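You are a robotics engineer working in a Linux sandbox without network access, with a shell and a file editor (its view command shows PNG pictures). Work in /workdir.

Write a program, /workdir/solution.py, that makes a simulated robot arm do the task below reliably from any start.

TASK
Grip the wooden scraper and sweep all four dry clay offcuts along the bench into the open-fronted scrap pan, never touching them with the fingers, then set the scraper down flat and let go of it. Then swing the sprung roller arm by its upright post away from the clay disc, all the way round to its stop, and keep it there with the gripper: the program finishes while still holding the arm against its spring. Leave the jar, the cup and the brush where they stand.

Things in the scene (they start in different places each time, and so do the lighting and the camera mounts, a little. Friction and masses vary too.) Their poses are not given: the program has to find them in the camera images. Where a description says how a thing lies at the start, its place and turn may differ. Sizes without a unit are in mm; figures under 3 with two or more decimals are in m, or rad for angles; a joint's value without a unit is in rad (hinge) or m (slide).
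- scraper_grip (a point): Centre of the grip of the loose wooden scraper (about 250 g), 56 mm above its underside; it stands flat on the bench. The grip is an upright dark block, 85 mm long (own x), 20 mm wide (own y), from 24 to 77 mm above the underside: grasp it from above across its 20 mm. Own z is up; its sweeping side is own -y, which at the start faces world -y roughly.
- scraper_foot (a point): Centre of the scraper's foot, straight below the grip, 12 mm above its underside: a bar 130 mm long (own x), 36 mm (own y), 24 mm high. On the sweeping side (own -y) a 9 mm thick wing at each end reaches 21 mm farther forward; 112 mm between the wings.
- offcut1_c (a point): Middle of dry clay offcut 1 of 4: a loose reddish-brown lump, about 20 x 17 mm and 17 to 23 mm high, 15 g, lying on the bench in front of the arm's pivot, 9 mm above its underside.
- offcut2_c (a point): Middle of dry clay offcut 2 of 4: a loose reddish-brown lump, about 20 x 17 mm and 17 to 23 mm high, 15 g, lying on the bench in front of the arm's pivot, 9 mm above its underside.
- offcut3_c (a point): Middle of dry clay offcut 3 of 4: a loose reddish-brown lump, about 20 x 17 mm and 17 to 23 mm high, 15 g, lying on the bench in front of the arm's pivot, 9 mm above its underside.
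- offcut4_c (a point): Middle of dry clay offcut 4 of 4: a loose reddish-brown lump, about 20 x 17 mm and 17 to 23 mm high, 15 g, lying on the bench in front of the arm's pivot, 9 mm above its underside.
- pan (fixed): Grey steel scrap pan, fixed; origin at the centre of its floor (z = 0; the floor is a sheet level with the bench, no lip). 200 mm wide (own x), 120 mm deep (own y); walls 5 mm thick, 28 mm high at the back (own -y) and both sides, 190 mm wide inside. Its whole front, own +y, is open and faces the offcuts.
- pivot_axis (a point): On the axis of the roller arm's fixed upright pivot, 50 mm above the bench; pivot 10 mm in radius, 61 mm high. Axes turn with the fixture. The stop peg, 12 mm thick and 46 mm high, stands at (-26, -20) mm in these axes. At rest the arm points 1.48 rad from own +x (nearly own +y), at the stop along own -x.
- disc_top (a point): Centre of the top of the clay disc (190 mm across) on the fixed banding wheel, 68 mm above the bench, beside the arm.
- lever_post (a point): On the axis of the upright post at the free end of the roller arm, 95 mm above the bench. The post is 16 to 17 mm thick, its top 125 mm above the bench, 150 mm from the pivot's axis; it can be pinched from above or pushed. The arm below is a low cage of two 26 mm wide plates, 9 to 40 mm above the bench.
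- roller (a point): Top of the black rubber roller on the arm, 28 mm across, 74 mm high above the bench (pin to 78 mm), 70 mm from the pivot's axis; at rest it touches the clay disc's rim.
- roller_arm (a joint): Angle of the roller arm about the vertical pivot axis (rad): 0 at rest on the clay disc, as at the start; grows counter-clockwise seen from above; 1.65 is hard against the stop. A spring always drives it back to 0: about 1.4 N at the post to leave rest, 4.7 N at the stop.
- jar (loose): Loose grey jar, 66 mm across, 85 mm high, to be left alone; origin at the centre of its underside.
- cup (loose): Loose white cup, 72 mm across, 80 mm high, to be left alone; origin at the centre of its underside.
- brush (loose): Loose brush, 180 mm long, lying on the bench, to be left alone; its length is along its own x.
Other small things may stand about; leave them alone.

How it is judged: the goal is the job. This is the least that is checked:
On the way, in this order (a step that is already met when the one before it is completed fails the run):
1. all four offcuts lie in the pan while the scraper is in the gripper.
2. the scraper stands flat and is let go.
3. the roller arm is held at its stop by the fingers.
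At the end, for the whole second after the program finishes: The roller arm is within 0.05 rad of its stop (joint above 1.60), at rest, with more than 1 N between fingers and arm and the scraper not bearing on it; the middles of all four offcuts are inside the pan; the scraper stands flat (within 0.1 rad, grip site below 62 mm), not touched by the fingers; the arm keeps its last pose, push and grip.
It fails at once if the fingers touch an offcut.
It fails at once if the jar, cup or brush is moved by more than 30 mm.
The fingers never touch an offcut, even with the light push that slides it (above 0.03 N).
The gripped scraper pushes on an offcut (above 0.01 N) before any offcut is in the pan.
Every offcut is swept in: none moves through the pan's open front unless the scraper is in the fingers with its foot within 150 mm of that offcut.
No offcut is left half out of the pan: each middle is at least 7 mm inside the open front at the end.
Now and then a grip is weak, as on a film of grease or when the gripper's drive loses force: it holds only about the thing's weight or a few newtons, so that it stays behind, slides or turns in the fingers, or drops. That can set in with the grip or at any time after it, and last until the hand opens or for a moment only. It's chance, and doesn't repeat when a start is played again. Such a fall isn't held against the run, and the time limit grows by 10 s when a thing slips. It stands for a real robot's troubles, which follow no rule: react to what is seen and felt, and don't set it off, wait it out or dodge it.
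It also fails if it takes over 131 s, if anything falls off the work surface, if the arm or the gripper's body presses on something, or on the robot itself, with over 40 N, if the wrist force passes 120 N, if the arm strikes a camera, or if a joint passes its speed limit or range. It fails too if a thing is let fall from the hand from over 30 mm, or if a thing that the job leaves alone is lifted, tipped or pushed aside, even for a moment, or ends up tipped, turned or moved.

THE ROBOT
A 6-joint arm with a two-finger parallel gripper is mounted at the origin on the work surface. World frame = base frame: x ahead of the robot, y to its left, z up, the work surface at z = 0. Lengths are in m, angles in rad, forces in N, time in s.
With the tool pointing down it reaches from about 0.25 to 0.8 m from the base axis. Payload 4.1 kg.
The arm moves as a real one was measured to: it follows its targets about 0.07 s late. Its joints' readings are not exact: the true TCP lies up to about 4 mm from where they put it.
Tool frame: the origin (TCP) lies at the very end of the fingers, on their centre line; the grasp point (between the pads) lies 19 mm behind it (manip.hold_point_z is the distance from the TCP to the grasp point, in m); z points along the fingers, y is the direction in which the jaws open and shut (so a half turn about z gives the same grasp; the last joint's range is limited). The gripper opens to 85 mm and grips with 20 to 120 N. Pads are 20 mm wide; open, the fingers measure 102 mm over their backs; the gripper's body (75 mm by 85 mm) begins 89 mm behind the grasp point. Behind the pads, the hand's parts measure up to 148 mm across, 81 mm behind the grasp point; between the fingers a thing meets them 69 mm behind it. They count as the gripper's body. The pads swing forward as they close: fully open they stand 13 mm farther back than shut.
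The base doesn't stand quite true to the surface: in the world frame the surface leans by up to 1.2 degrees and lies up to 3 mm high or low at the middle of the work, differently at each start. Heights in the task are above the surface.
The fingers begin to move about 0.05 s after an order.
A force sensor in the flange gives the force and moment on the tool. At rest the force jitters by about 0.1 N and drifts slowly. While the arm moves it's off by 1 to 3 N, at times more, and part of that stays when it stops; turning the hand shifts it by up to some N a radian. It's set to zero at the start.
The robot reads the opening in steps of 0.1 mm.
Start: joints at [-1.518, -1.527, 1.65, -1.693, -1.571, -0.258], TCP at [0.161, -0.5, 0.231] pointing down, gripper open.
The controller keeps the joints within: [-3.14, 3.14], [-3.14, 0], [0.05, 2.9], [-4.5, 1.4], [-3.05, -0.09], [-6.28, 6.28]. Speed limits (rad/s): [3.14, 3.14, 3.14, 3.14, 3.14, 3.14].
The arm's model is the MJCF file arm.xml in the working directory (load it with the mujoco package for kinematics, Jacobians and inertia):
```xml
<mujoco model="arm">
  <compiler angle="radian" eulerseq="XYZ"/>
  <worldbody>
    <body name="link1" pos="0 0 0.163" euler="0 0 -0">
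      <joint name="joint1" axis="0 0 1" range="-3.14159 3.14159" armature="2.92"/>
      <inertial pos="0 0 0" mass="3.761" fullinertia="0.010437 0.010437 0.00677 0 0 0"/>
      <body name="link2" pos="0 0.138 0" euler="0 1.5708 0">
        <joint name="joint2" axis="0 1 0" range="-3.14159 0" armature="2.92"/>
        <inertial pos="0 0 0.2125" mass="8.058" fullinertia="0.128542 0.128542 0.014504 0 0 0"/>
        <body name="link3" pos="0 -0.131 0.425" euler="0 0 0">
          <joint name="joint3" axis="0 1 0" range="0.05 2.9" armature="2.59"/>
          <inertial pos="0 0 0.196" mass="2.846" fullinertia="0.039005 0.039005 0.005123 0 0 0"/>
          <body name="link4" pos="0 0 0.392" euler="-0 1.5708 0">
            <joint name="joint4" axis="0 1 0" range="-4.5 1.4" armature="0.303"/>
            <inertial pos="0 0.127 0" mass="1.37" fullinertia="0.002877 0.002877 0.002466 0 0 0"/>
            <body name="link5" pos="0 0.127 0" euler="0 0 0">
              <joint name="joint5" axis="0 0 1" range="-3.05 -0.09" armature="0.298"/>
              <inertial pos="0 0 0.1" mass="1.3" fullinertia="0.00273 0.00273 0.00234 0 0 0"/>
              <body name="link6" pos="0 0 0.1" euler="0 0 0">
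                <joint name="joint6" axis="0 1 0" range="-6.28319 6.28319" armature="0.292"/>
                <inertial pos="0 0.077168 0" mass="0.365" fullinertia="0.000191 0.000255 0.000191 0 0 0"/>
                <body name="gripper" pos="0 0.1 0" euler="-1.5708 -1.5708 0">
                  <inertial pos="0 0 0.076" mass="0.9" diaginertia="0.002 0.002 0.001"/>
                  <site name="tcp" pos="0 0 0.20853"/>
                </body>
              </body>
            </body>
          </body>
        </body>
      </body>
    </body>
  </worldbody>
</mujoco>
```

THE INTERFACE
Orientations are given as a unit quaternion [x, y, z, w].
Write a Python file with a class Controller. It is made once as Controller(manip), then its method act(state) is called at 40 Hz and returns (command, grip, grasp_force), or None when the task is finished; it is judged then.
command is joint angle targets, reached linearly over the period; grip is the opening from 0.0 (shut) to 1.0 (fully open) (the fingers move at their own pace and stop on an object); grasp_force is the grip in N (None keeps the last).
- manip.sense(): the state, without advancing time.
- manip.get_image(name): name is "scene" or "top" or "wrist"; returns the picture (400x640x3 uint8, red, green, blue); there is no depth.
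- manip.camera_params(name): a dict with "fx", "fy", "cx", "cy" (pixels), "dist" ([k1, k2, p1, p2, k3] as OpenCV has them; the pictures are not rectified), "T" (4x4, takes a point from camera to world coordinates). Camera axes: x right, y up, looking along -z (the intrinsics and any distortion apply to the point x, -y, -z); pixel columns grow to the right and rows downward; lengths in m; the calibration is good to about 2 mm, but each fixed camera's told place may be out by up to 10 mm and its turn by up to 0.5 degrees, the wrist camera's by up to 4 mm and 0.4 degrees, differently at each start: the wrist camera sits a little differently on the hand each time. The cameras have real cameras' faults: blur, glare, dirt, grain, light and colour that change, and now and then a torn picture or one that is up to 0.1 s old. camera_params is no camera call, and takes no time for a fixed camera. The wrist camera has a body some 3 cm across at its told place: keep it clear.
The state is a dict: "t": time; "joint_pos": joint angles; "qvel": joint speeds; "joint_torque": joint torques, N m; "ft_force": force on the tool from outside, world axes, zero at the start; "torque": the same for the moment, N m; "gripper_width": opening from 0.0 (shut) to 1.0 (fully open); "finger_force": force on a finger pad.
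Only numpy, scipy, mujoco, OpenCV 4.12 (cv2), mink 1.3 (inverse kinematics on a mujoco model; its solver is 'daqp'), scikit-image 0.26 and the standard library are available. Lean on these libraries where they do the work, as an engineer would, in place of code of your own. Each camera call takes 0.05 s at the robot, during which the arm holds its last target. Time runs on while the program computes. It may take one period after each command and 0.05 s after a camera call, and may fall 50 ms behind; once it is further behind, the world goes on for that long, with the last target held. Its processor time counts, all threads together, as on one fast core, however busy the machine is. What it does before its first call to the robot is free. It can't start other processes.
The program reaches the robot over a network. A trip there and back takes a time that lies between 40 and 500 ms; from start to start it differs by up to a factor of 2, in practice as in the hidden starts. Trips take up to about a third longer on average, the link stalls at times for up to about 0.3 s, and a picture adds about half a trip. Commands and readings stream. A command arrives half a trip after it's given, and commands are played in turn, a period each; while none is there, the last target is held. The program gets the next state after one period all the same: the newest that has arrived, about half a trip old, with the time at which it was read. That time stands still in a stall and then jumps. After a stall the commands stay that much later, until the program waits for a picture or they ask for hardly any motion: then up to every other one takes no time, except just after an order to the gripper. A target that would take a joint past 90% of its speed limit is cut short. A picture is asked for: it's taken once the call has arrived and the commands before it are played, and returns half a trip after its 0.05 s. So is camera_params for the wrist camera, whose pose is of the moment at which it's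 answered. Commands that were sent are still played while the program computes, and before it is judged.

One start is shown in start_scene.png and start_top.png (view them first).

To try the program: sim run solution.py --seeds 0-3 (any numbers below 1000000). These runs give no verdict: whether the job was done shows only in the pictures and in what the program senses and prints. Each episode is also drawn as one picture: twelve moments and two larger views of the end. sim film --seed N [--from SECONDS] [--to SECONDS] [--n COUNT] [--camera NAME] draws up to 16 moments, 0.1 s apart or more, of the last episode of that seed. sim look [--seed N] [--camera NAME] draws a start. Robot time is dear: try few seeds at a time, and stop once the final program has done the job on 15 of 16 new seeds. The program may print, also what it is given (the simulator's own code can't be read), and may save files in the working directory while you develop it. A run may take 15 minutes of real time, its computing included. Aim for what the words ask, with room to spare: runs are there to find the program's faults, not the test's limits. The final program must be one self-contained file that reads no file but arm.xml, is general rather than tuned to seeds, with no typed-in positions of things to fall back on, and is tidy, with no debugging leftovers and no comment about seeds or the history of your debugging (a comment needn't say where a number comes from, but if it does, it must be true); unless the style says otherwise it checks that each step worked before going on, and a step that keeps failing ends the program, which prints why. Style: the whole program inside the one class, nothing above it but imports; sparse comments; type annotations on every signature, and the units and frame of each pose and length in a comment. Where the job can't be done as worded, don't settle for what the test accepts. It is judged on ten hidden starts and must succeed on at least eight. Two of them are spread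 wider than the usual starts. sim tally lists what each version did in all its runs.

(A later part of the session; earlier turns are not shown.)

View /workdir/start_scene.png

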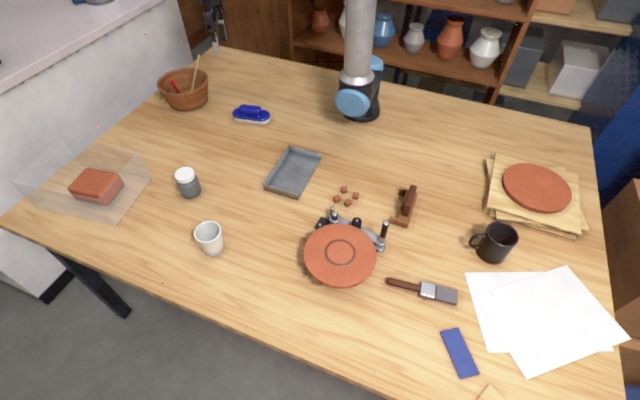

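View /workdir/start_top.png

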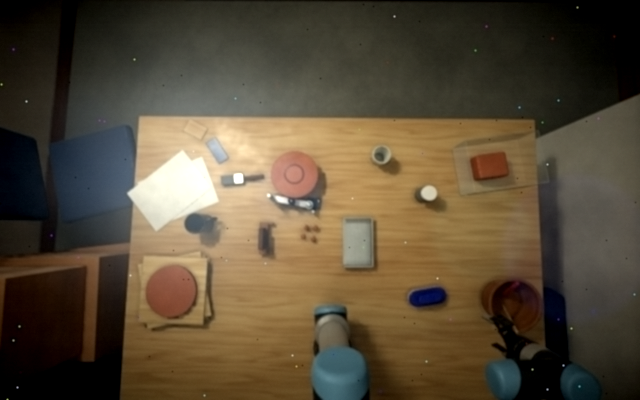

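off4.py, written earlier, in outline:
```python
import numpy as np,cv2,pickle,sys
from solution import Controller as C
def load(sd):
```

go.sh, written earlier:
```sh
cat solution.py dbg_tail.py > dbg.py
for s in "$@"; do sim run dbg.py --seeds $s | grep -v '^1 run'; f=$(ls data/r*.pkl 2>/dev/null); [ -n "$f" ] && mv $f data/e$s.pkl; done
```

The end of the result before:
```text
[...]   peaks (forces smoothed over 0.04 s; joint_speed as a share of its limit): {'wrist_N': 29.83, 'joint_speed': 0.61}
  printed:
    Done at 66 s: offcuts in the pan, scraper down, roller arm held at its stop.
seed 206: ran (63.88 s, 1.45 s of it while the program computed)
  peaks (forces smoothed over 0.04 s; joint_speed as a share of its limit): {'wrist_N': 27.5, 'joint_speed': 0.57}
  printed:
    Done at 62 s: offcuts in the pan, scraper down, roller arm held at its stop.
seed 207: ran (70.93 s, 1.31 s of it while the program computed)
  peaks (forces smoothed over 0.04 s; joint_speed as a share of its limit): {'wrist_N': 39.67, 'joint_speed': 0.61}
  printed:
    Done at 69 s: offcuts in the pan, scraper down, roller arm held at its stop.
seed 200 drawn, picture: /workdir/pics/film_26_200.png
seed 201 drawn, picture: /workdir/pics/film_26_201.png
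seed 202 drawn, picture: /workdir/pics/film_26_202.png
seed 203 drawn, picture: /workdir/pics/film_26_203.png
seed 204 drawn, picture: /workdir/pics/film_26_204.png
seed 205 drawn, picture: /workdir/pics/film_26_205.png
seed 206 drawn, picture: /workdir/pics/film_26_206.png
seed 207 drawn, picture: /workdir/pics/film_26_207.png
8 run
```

```bash
cd /workdir; sim run solution.py --seeds 208-215 | grep -v drawn; python - <<'E'
import cv2,numpy as np,glob
for name,rng in (('m1',range(200,208)),('m2',range(208,216))):
    T=[]
    for s in rng:
        im=cv2.imread(sorted(glob.glob(f'pics/film_*_{s}.png'))[-1])
        a,b=im[:225,:300],im[450:675,900:1200]
        d=cv2.convertScaleAbs(cv2.absdiff(cv2.GaussianBlur(a,(0,0),.8),cv2.GaussianBlur(b,(0,0),.8)),alpha=4)
        w=im[675:1050,130:580].copy(); cv2.putText(w,str(s),(5,50),0,1,(0,255,0),2)
        T.append(np.hstack([w,cv2.resize(d,(500,375),interpolation=cv2.INTER_CUBIC)]))
    cv2.imwrite(name+'.png',np.vstack([np.hstack(T[i:i+2]) for i in range(0,8,2)]))
E
```

View /workdir/m1.png

View /workdir/m2.png

```text
seed 208: ran (72.88 s, 1.72 s of it while the program computed)
  peaks (forces smoothed over 0.04 s; joint_speed as a share of its limit): {'wrist_N': 35.35, 'joint_speed': 0.59}
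  printed:
    The sweep went wrong at 24 s: the scraper stayed behind.
    Giving up at 71 s: no clear lane leads from the offcuts into the pan
seed 209: ran (61.95 s, 1.36 s of it while the program computed)
  peaks (forces smoothed over 0.04 s; joint_speed as a share of its limit): {'wrist_N': 29.5, 'joint_speed': 0.58}
  printed:
    Done at 60 s: offcuts in the pan, scraper down, roller arm held at its stop.
seed 210: ran (72.99 s, 1.3 s of it while the program computed)
  peaks (forces smoothed over 0.04 s; joint_speed as a share of its limit): {'wrist_N': 29.76, 'joint_speed': 0.61}
  printed:
    Done at 71 s: offcuts in the pan, scraper down, roller arm held at its stop.
seed 211: ran (71.85 s, 1.3 s of it while the program computed)
  peaks (forces smoothed over 0.04 s; joint_speed as a share of its limit): {'wrist_N': 34.99, 'joint_speed': 0.6}
  printed:
    Done at 70 s: offcuts in the pan, scraper down, roller arm held at its stop.
seed 212: ran (75.02 s, 1.23 s of it while the program computed)
  peaks (forces smoothed over 0.04 s; joint_speed as a share of its limit): {'wrist_N': 20.74, 'joint_speed': 0.61}
  printed:
    Done at 73 s: offcuts in the pan, scraper down, roller arm held at its stop.
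seed 213: ran (66.04 s, 1.14 s of it while the program computed)
  peaks (forces smoothed over 0.04 s; joint_speed as a share of its limit): {'wrist_N': 17.47, 'joint_speed': 0.58}
  printed:
    Done at 64 s: offcuts in the pan, scraper down, roller arm held at its stop.
seed 214: ran (49.83 s, 1.33 s of it while the program computed)
  peaks (forces smoothed over 0.04 s; joint_speed as a share of its limit): {'wrist_N': 35.05, 'joint_speed': 0.61}
  printed:
    Giving up at 48 s: no clear lane leads from the offcuts into the pan
seed 215: ran (65.24 s, 0.92 s of it while the program computed)
  peaks (forces smoothed over 0.04 s; joint_speed as a share of its limit): {'wrist_N': 26.05, 'joint_speed': 0.6}
  printed:
    Done at 64 s: offcuts in the pan, scraper down, roller arm held at its stop.
8 run
```

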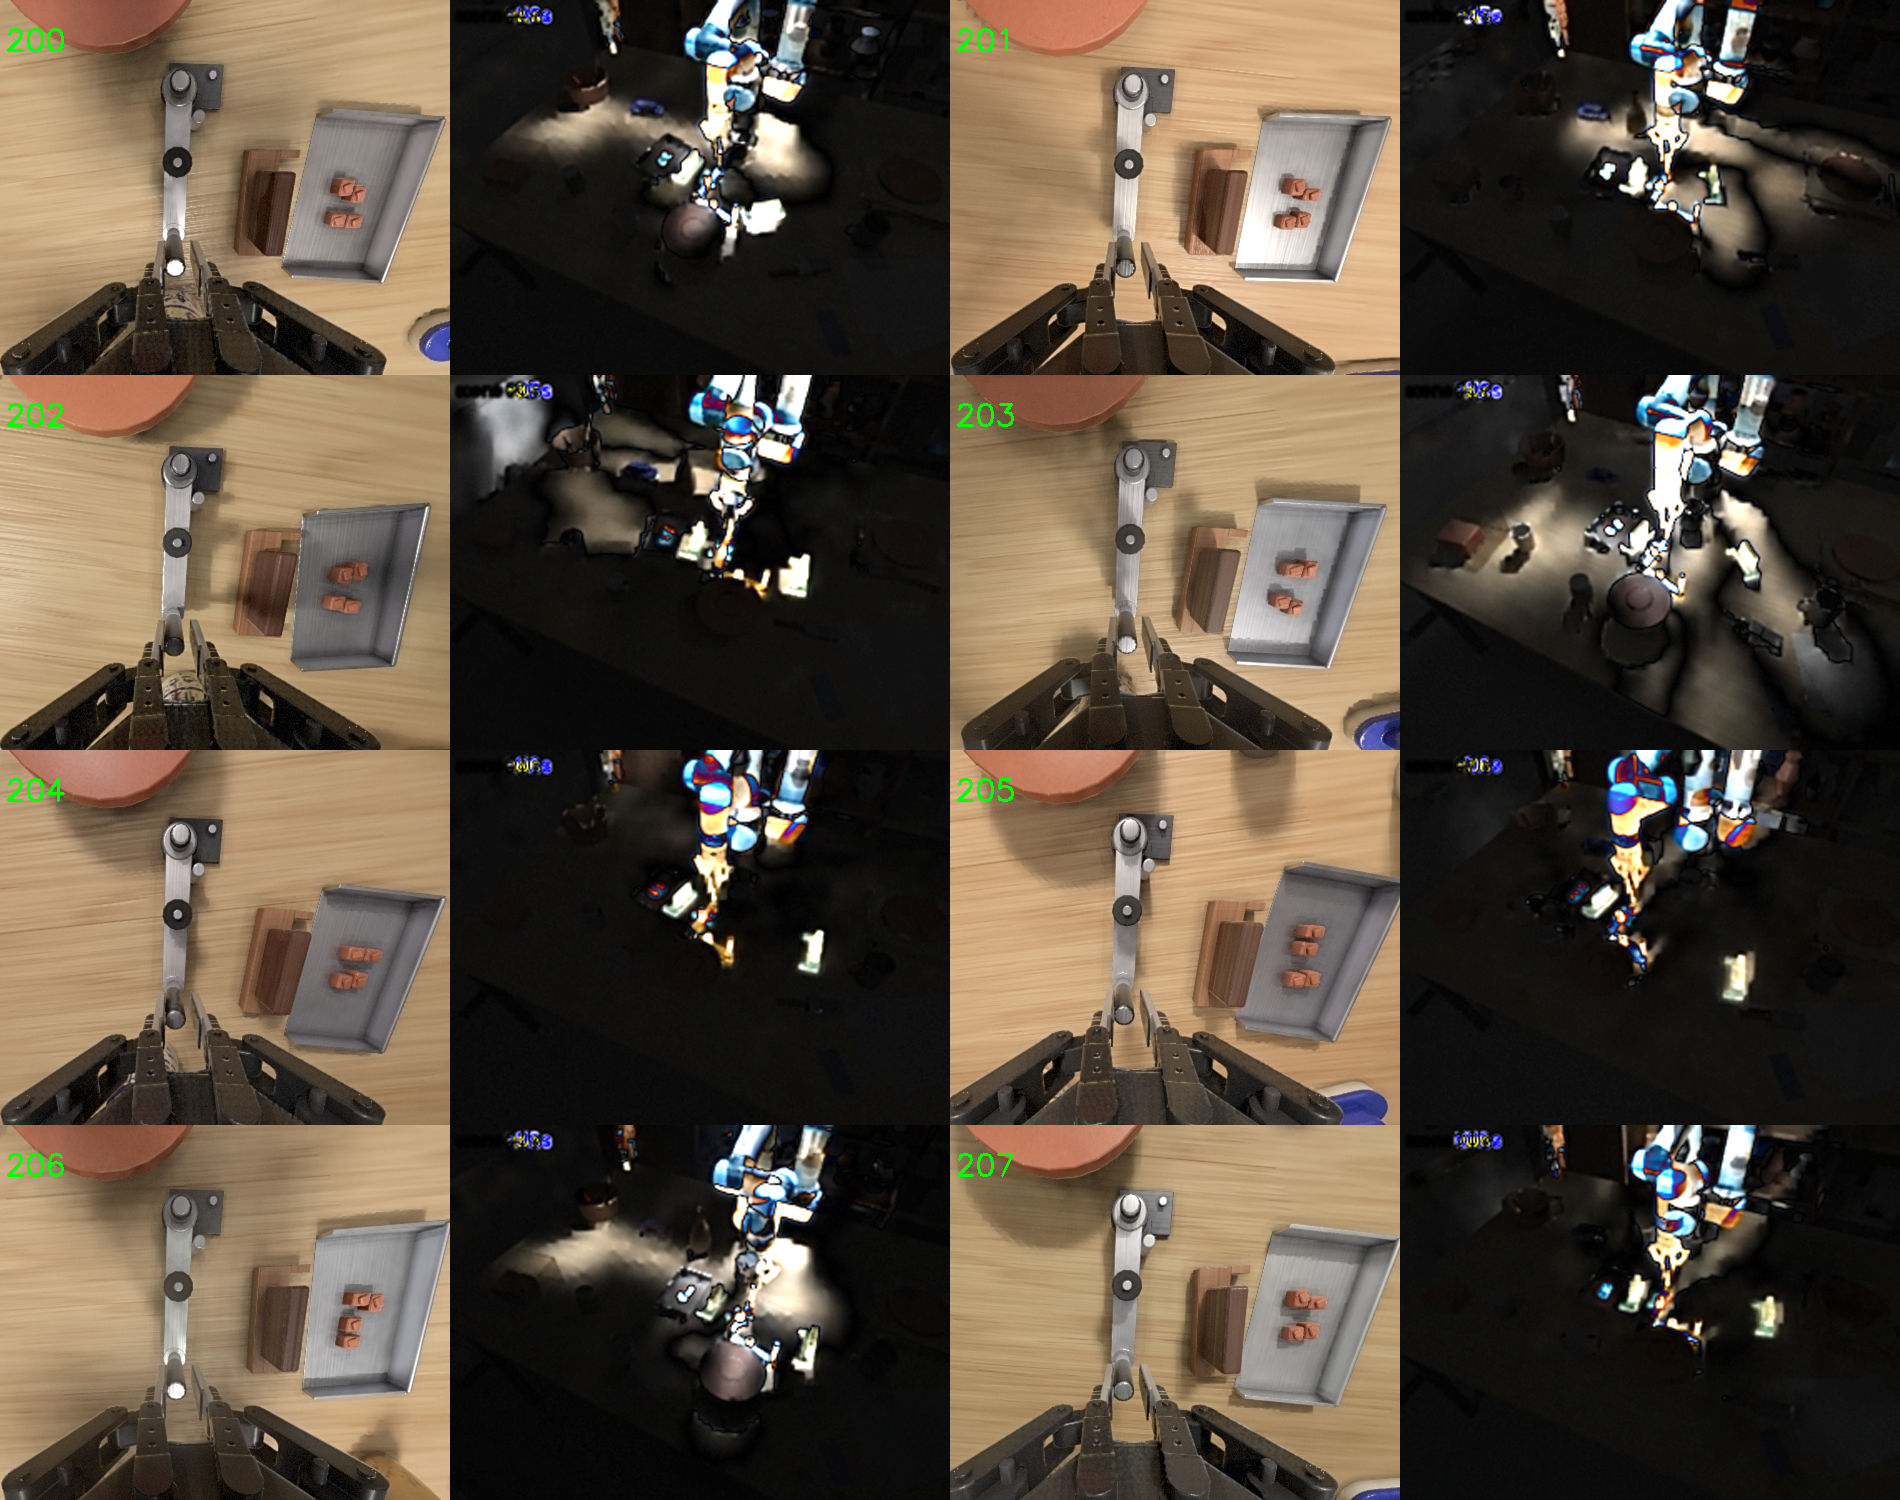

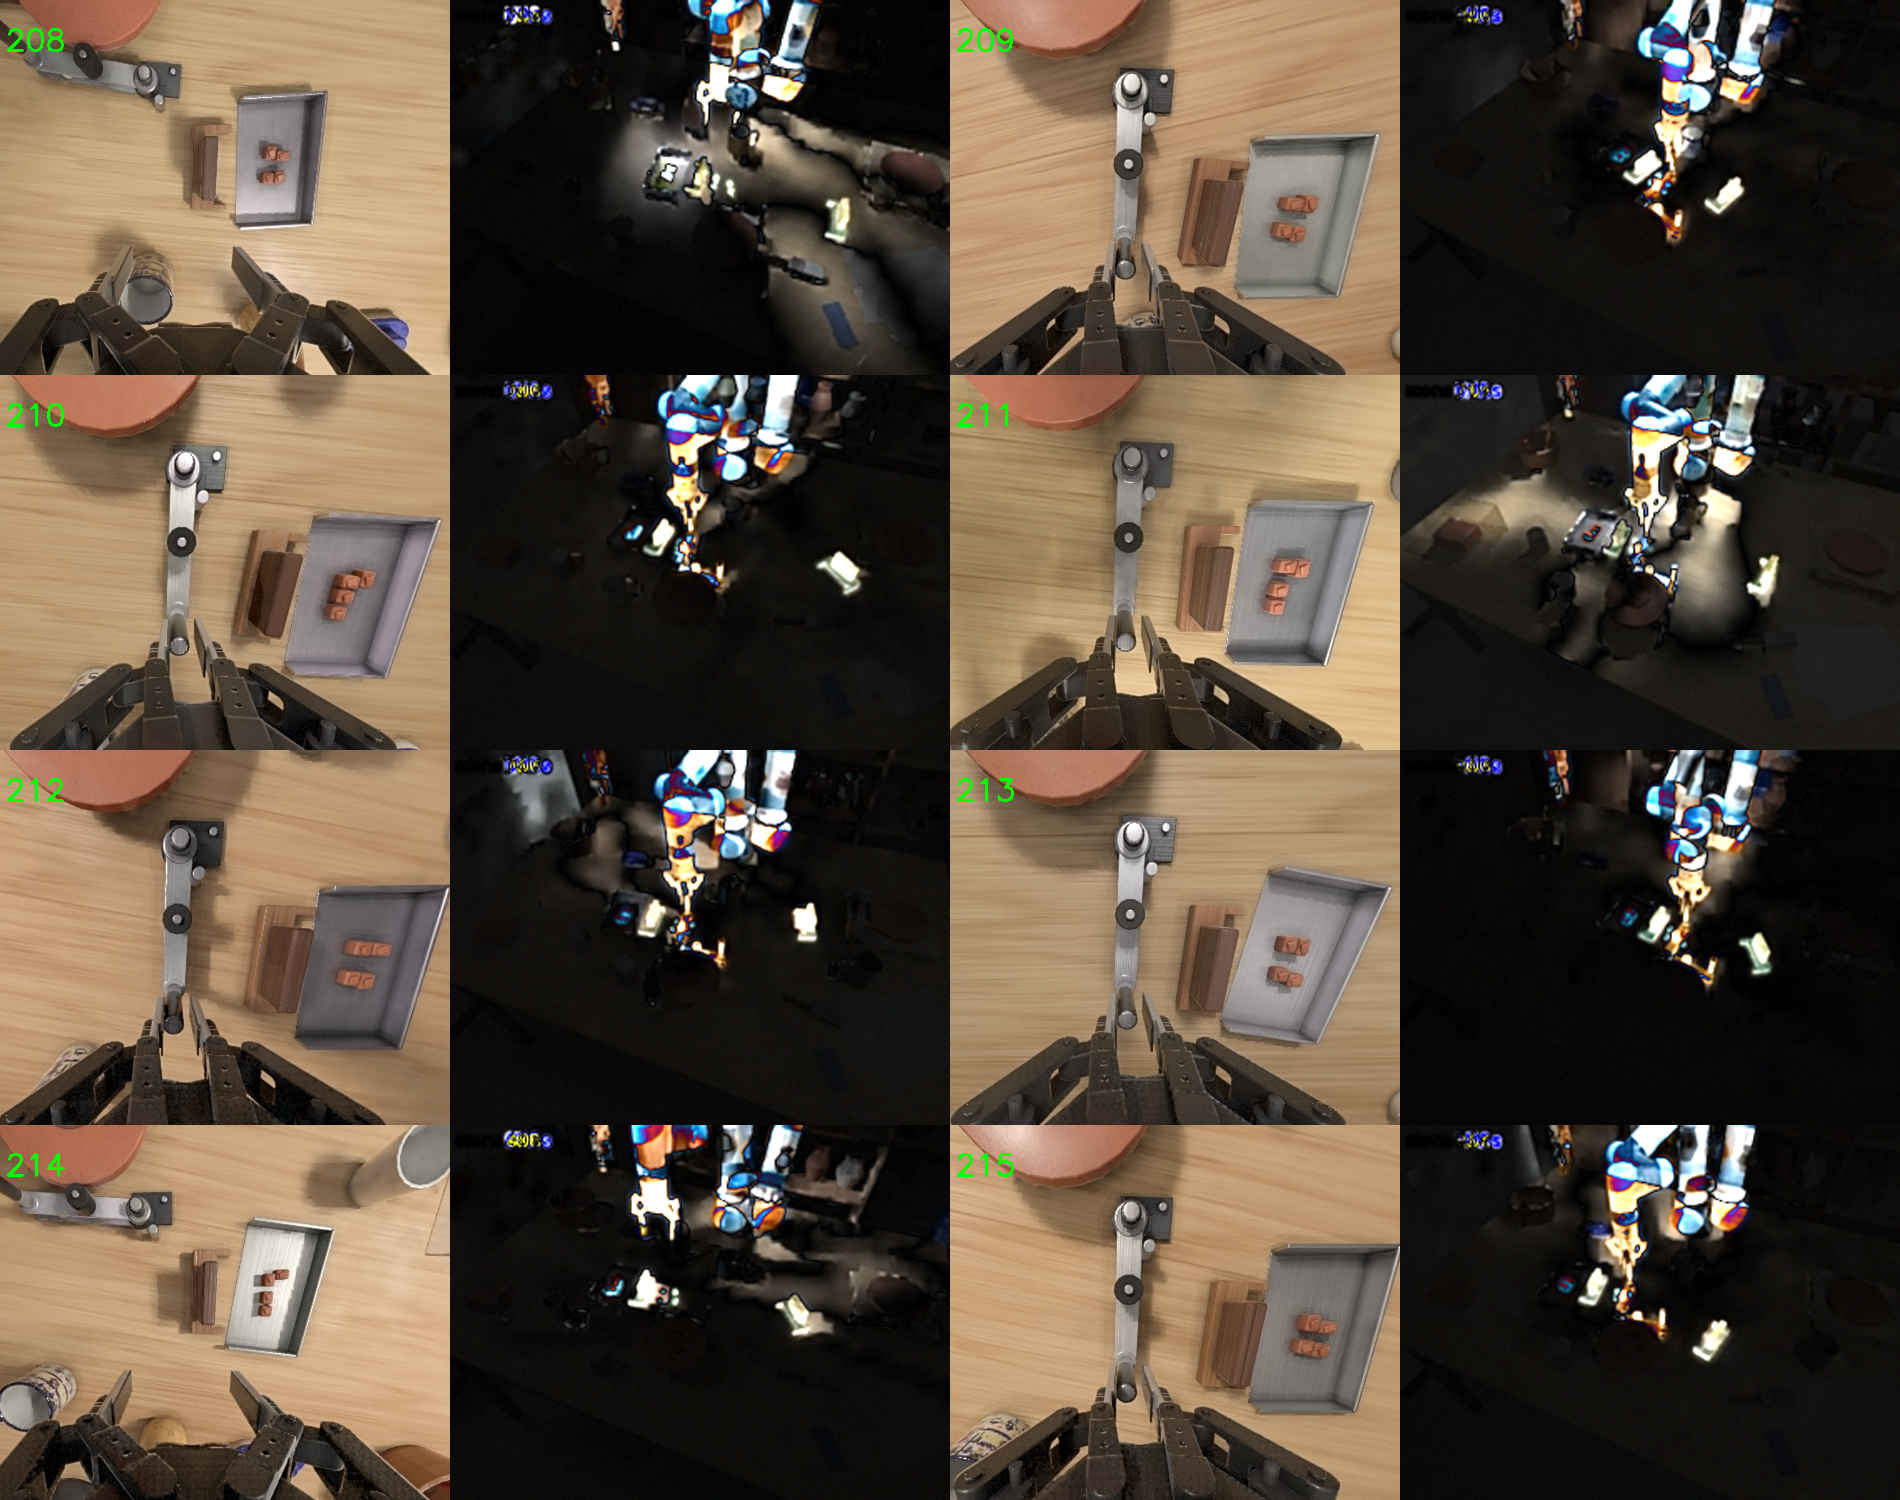

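```bash
cd /workdir; bash go.sh 208 214 | grep -e find_ -e Giv -e Done -e ^seed -e '^  *\['; cat > t2.py <<'E'
from off4 import *
rows=[]
for sd in sys.argv[1:]:
    s,L=load(sd); e=[e for e in L['ev'] if e[0]=='_find_strays'][0]; s.places=dict(e[3])
    P=[p for p in L['pics'][:-1] if p[2]<=e[1]][-2:]; V=[s._view(p[0],p[1]) for p in P]
    c=s._cells(s._put(s.places['pan'],(0,0.1))).astype(int); sl=np.s_[c[0]-80:c[0]+80,c[1]-100:c[1]+100]
    row=[]
    for v,p in zip(V,P):
        u=s._project(s._camera(v,s._frames(s.calibration))[0],s.places['pan'],np.array([[0,.1,0]]))[0].astype(int)
        row.append(cv2.convertScaleAbs(p[0][u[1]-80:u[1]+80,u[0]-100:u[0]+100,::-1].copy(),alpha=1.5))
    for m in s._layers(V,.013,s.CLAY):
        m=cv2.cvtColor(np.clip(np.nan_to_num(m)*160+60,0,255).astype(np.uint8),cv2.COLOR_GRAY2BGR)
        for o in e[2]: cv2.circle(m,tuple(s._cells(o)[::-1].astype(int)),6,(0,255,0))
        row.append(m[sl][::-1,::-1])
    rows.append(np.hstack(row))
cv2.imwrite('m.png',cv2.resize(np.vstack(rows),None,fx=2.4,fy=2.4,interpolation=cv2.INTER_CUBIC))
E
python t2.py 208 214
```

View /workdir/m.png

```text
seed 208: ran (55.29 s, 1.56 s of it while the program computed)
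    11.8 _find_offcuts (array([-0.0106,  0.1736,  0.0012,  0.2224,  0.0247,  0.166 ,  0.0333,  0.2335]), np.float64(3.7))
    52.7 _find_offcuts (array([-0.0157,  0.0003,  0.0145, -0.0004, -0.0943, -0.048 ,  0.0272,  0.0158, -0.0228,  0.0196, -0.0908, -0.0263, -0.036 , -0.0512, -0.0719, -0.0475, -0.0953,  0.0352, -0.096 ,  0.0049,  0.0879,
    52.7 _find_strays [[ 0.404 -0.094]]
    Giving up at 53 s: no clear lane leads from the offcuts into the pan
seed 208 drawn, picture: /workdir/pics/film_35_208.png
seed 214: ran (50.23 s, 1.26 s of it while the program computed)
    10.3 _find_offcuts (array([-0.0408,  0.178 , -0.0484,  0.2205,  0.0035,  0.1815, -0.0075,  0.2362]), np.float64(5.4))
    48.1 _find_offcuts (array([-0.0894, -0.0477, -0.0302,  0.0071, -0.0099,  0.012 , -0.0674, -0.0489,  0.0291, -0.0062,  0.0183,  0.0145,  0.0893, -0.0416, -0.0454, -0.0501, -0.0235, -0.0513, -0.0015, -0.0526,  0.0267,
    48.1 _find_strays [[ 0.424 -0.25 ]]
    Giving up at 48 s: no clear lane leads from the offcuts into the pan
seed 214 drawn, picture: /workdir/pics/film_36_214.png
```

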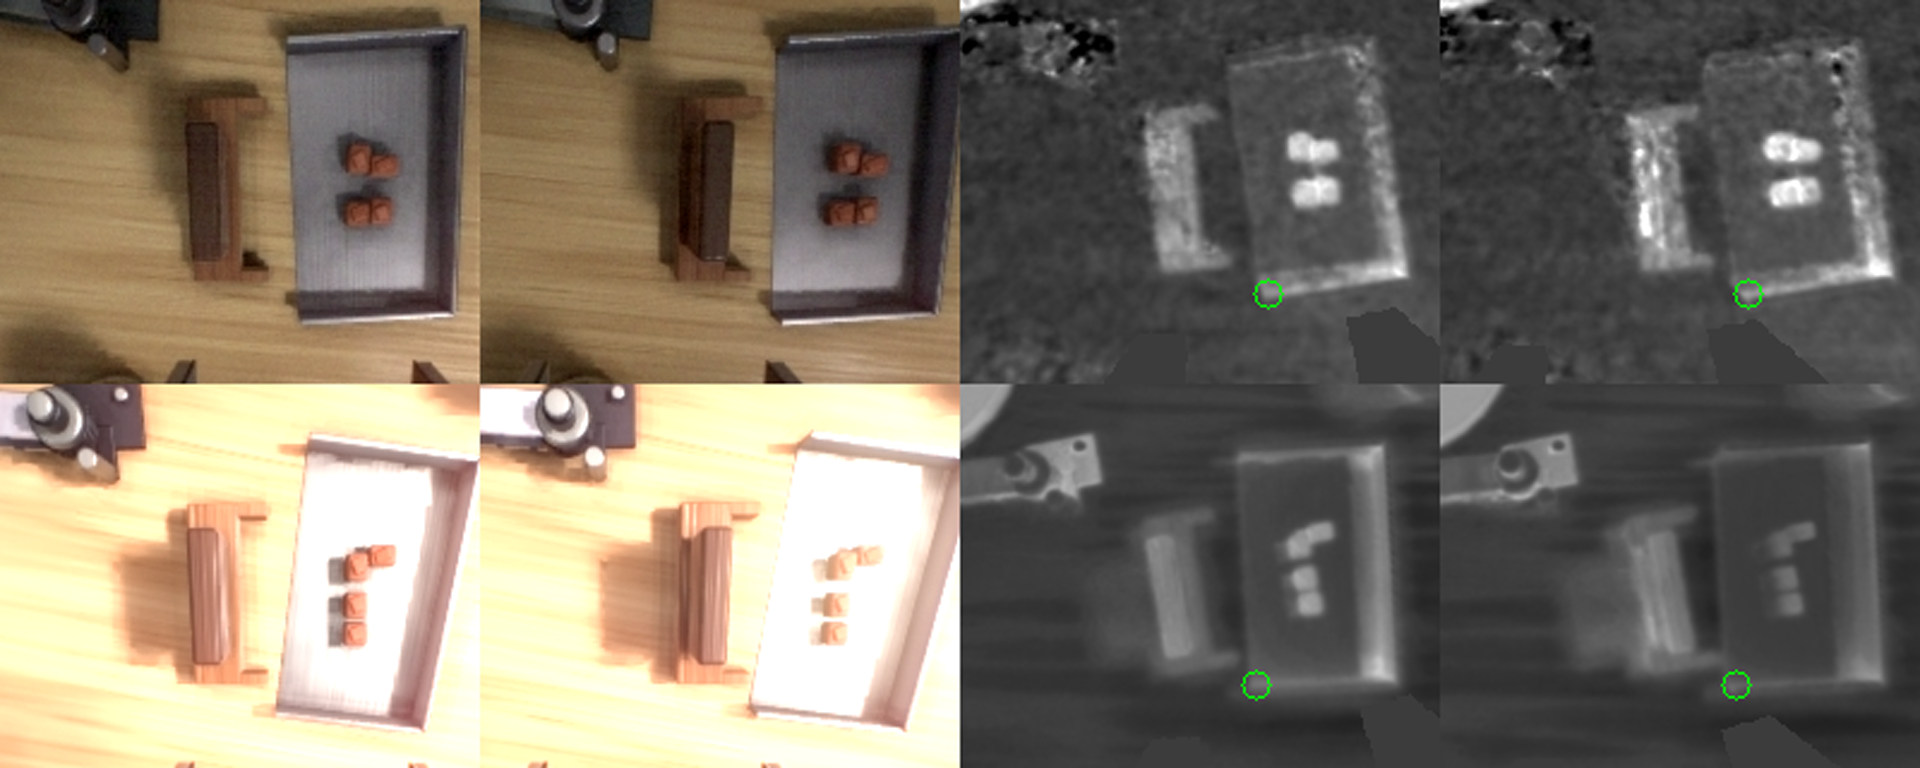

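```bash
cd /workdir; cat > t3.py <<'E'
from off4 import *
def th(s,V,tone,k=31):
    l=s._layers(V,.013,tone); m=np.nansum(l,0)/np.maximum(np.isfinite(l).sum(0),1); m=cv2.GaussianBlur(np.float32(m),(0,0),1.5)
    return m,cv2.morphologyEx(m,cv2.MORPH_TOPHAT,np.ones((k,k),np.uint8))
def zone(s,V,where):
    where=where&~s._region(s._put(s.places['lever'],s._box(0.125, 0.14, (0.065, -0.095))))
    foot = s._put(s.places["scraper"], s._box(0.075, 0.038, (0.0, -0.008))); grip = s._put(s.places["scraper"], s._box(0.050, 0.018))
    for v in V:
        eye = s._camera(v, s._frames(s.calibration))[1]; b = eye[:2] + (grip - eye[:2]) * (eye[2] - .013) / (eye[2] - .077)
        where &= ~s._region(cv2.convexHull(np.float32(np.vstack([foot, b])))[:, 0])
    return where
def peaks(s,V,where,n):
    r,a=th(s,V,s.CLAY); w,b=th(s,V,(0,-1,0)); c=np.minimum(np.minimum(a,r),b)*zone(s,V,where); o=[]
    for i in range(n):
        ij=np.unravel_index(c.argmax(),c.shape); o.append(f'{c[ij]:.2f}({a[ij]:.2f},{b[ij]:.2f})'); c[s._region(s._circle(.02,s.MAP_ORIGIN+s.CELL*np.array(ij)))]=0
    return ' '.join(o)
for sd in (14,28,100,101,102,103,104,105,106,17,208,214):
    s,L=load(sd); A=[s._view(p[0],p[1]) for p in L['pics']]; s.places=dict([e for e in L['ev'] if e[0]=='_survey'][0][3])
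    print(sd,'survey',peaks(s,A[2:4],s._region(s._put(s.places["pan"], s._box(0.14, 0.15, (0.0, 0.21))))&s._region(s._circle(.22,s.places['lever'][:2])),5))
    for e in [e for e in L['ev'] if e[0]=='_find_strays']:
        s.places=dict(e[3]); V=[v for v,p in zip(A,L['pics']) if p[2]<=e[1] and p[3]>.08]; V=V[-3:-1] if sd in(208,214) else V[-2:]
        ins=s._region(s._put(s.places['pan'],s._box(.1,.052,(0,-.008))))
        print('     in',peaks(s,V,ins,4),' OUT',peaks(s,V,s._region(s._put(s.places["pan"], s._box(0.11, 0.19, (0.0, 0.13))))&~ins,2))
E
python t3.py
```

```text
14 survey 0.64(0.77,0.64) 0.61(0.71,0.61) 0.61(0.65,0.61) 0.56(0.67,0.56) 0.09(0.12,0.16)
     in 0.63(0.63,1.40) 0.61(0.61,1.36) 0.58(0.58,1.43) 0.40(0.40,0.70)  OUT 0.06(0.06,0.08) 0.04(0.04,0.10)
28 survey 0.65(0.69,0.65) 0.60(0.68,0.60) 0.58(0.69,0.58) 0.55(0.64,0.55) 0.07(0.08,0.07)
     in 0.56(0.56,1.17) 0.46(0.46,1.01) 0.41(0.41,0.93) 0.38(0.38,0.88)  OUT 0.20(0.20,0.22) 0.17(0.17,0.20)
     in 0.64(0.64,1.40) 0.57(0.57,1.08) 0.49(0.49,0.92) 0.37(0.37,0.58)  OUT 0.07(0.07,0.07) 0.06(0.07,0.11)
100 survey 0.85(0.85,0.87) 0.81(0.83,0.81) 0.77(0.86,0.77) 0.76(0.76,0.78) 0.22(0.29,0.22)
     in 1.10(1.32,2.03) 0.94(1.13,1.55) 0.67(0.89,1.22) 0.56(0.75,0.93)  OUT 0.07(0.07,0.36) 0.06(0.06,0.16)
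101 survey 0.77(0.82,0.77) 0.74(0.79,0.79) 0.71(0.78,0.71) 0.65(0.68,0.65) 0.16(0.27,0.16)
     in 0.82(1.16,1.32) 0.67(0.95,1.06) 0.54(0.75,0.94) 0.50(0.85,0.91)  OUT 0.09(0.10,0.16) 0.08(0.09,0.12)
102 survey 0.37(0.63,0.37) 0.37(0.61,0.37) 0.34(0.62,0.34) 0.29(0.58,0.29) 0.06(0.06,0.10)
     in 0.35(0.38,0.76) 0.35(0.37,0.73) 0.30(0.33,0.65) 0.18(0.21,0.38)  OUT 0.04(0.06,0.06) 0.04(0.06,0.13)
103 survey 0.81(0.82,0.82) 0.80(0.91,0.80) 0.76(0.90,0.76) 0.72(0.84,0.72) 0.13(0.13,0.24)
     in 1.00(1.09,1.75) 0.97(1.07,1.64) 0.91(1.02,1.53) 0.45(0.54,0.80)  OUT 0.06(0.06,0.14) 0.05(0.06,0.14)
104 survey 0.80(0.81,0.80) 0.76(0.80,0.76) 0.60(0.60,0.60) 0.60(0.60,0.63) 0.16(0.21,0.16)
     in 0.82(0.91,1.39) 0.56(0.65,0.93) 0.48(0.54,0.74) 0.39(0.46,0.63)  OUT 0.04(0.07,0.10) 0.04(0.04,0.11)
105 survey 0.54(0.55,0.54) 0.52(0.53,0.52) 0.50(0.52,0.51) 0.50(0.51,0.50) 0.06(0.07,0.14)
     in 0.59(0.99,1.77) 0.56(0.96,1.67) 0.56(0.96,1.62) 0.18(0.58,0.77)  OUT 0.05(0.05,0.17) 0.04(0.05,0.13)
106 survey 0.60(0.61,0.65) 0.58(0.58,0.62) 0.56(0.57,0.58) 0.55(0.55,0.57) 0.05(0.06,0.06)
     in 0.06(0.06,0.06) 0.02(0.03,0.02) 0.02(0.02,0.02) 0.01(0.01,0.01)  OUT 0.56(0.57,0.58) 0.41(0.48,0.41)
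     in 0.59(0.59,1.61) 0.55(0.55,1.35) 0.55(0.55,1.31) 0.36(0.36,0.78)  OUT 0.03(0.03,0.05) 0.03(0.03,0.04)
17 survey 0.71(0.73,0.74) 0.67(0.71,0.67) 0.66(0.70,0.66) 0.63(0.64,0.63) 0.17(0.21,0.20)
     in 0.88(1.07,1.17) 0.87(1.05,1.12) 0.85(1.03,1.14) 0.00(0.00,0.00)  OUT 0.79(0.81,0.86) 0.07(0.09,0.07)
     in 0.87(1.04,1.30) 0.86(1.03,1.30) 0.86(1.04,1.12) 0.51(0.69,0.73)  OUT 0.04(0.05,0.14) 0.04(0.04,0.04)
208 survey 1.08(1.12,1.08) 0.89(0.91,0.89) 0.81(0.96,0.81) 0.75(0.88,0.75) 0.16(0.27,0.16)
     in 1.03(1.03,1.69) 1.02(1.02,1.60) 0.78(0.78,1.13) 0.76(0.76,1.14)  OUT 0.12(0.15,0.12) 0.08(0.73,0.08)
214 survey 0.88(0.95,0.96) 0.83(0.90,0.98) 0.80(0.87,0.81) 0.78(0.82,0.83) 0.20(0.27,0.40)
     in 0.44(0.44,1.12) 0.42(0.42,1.13) 0.40(0.40,1.08) 0.39(0.39,1.13)  OUT 0.12(0.12,0.14) 0.11(0.11,0.15)
```

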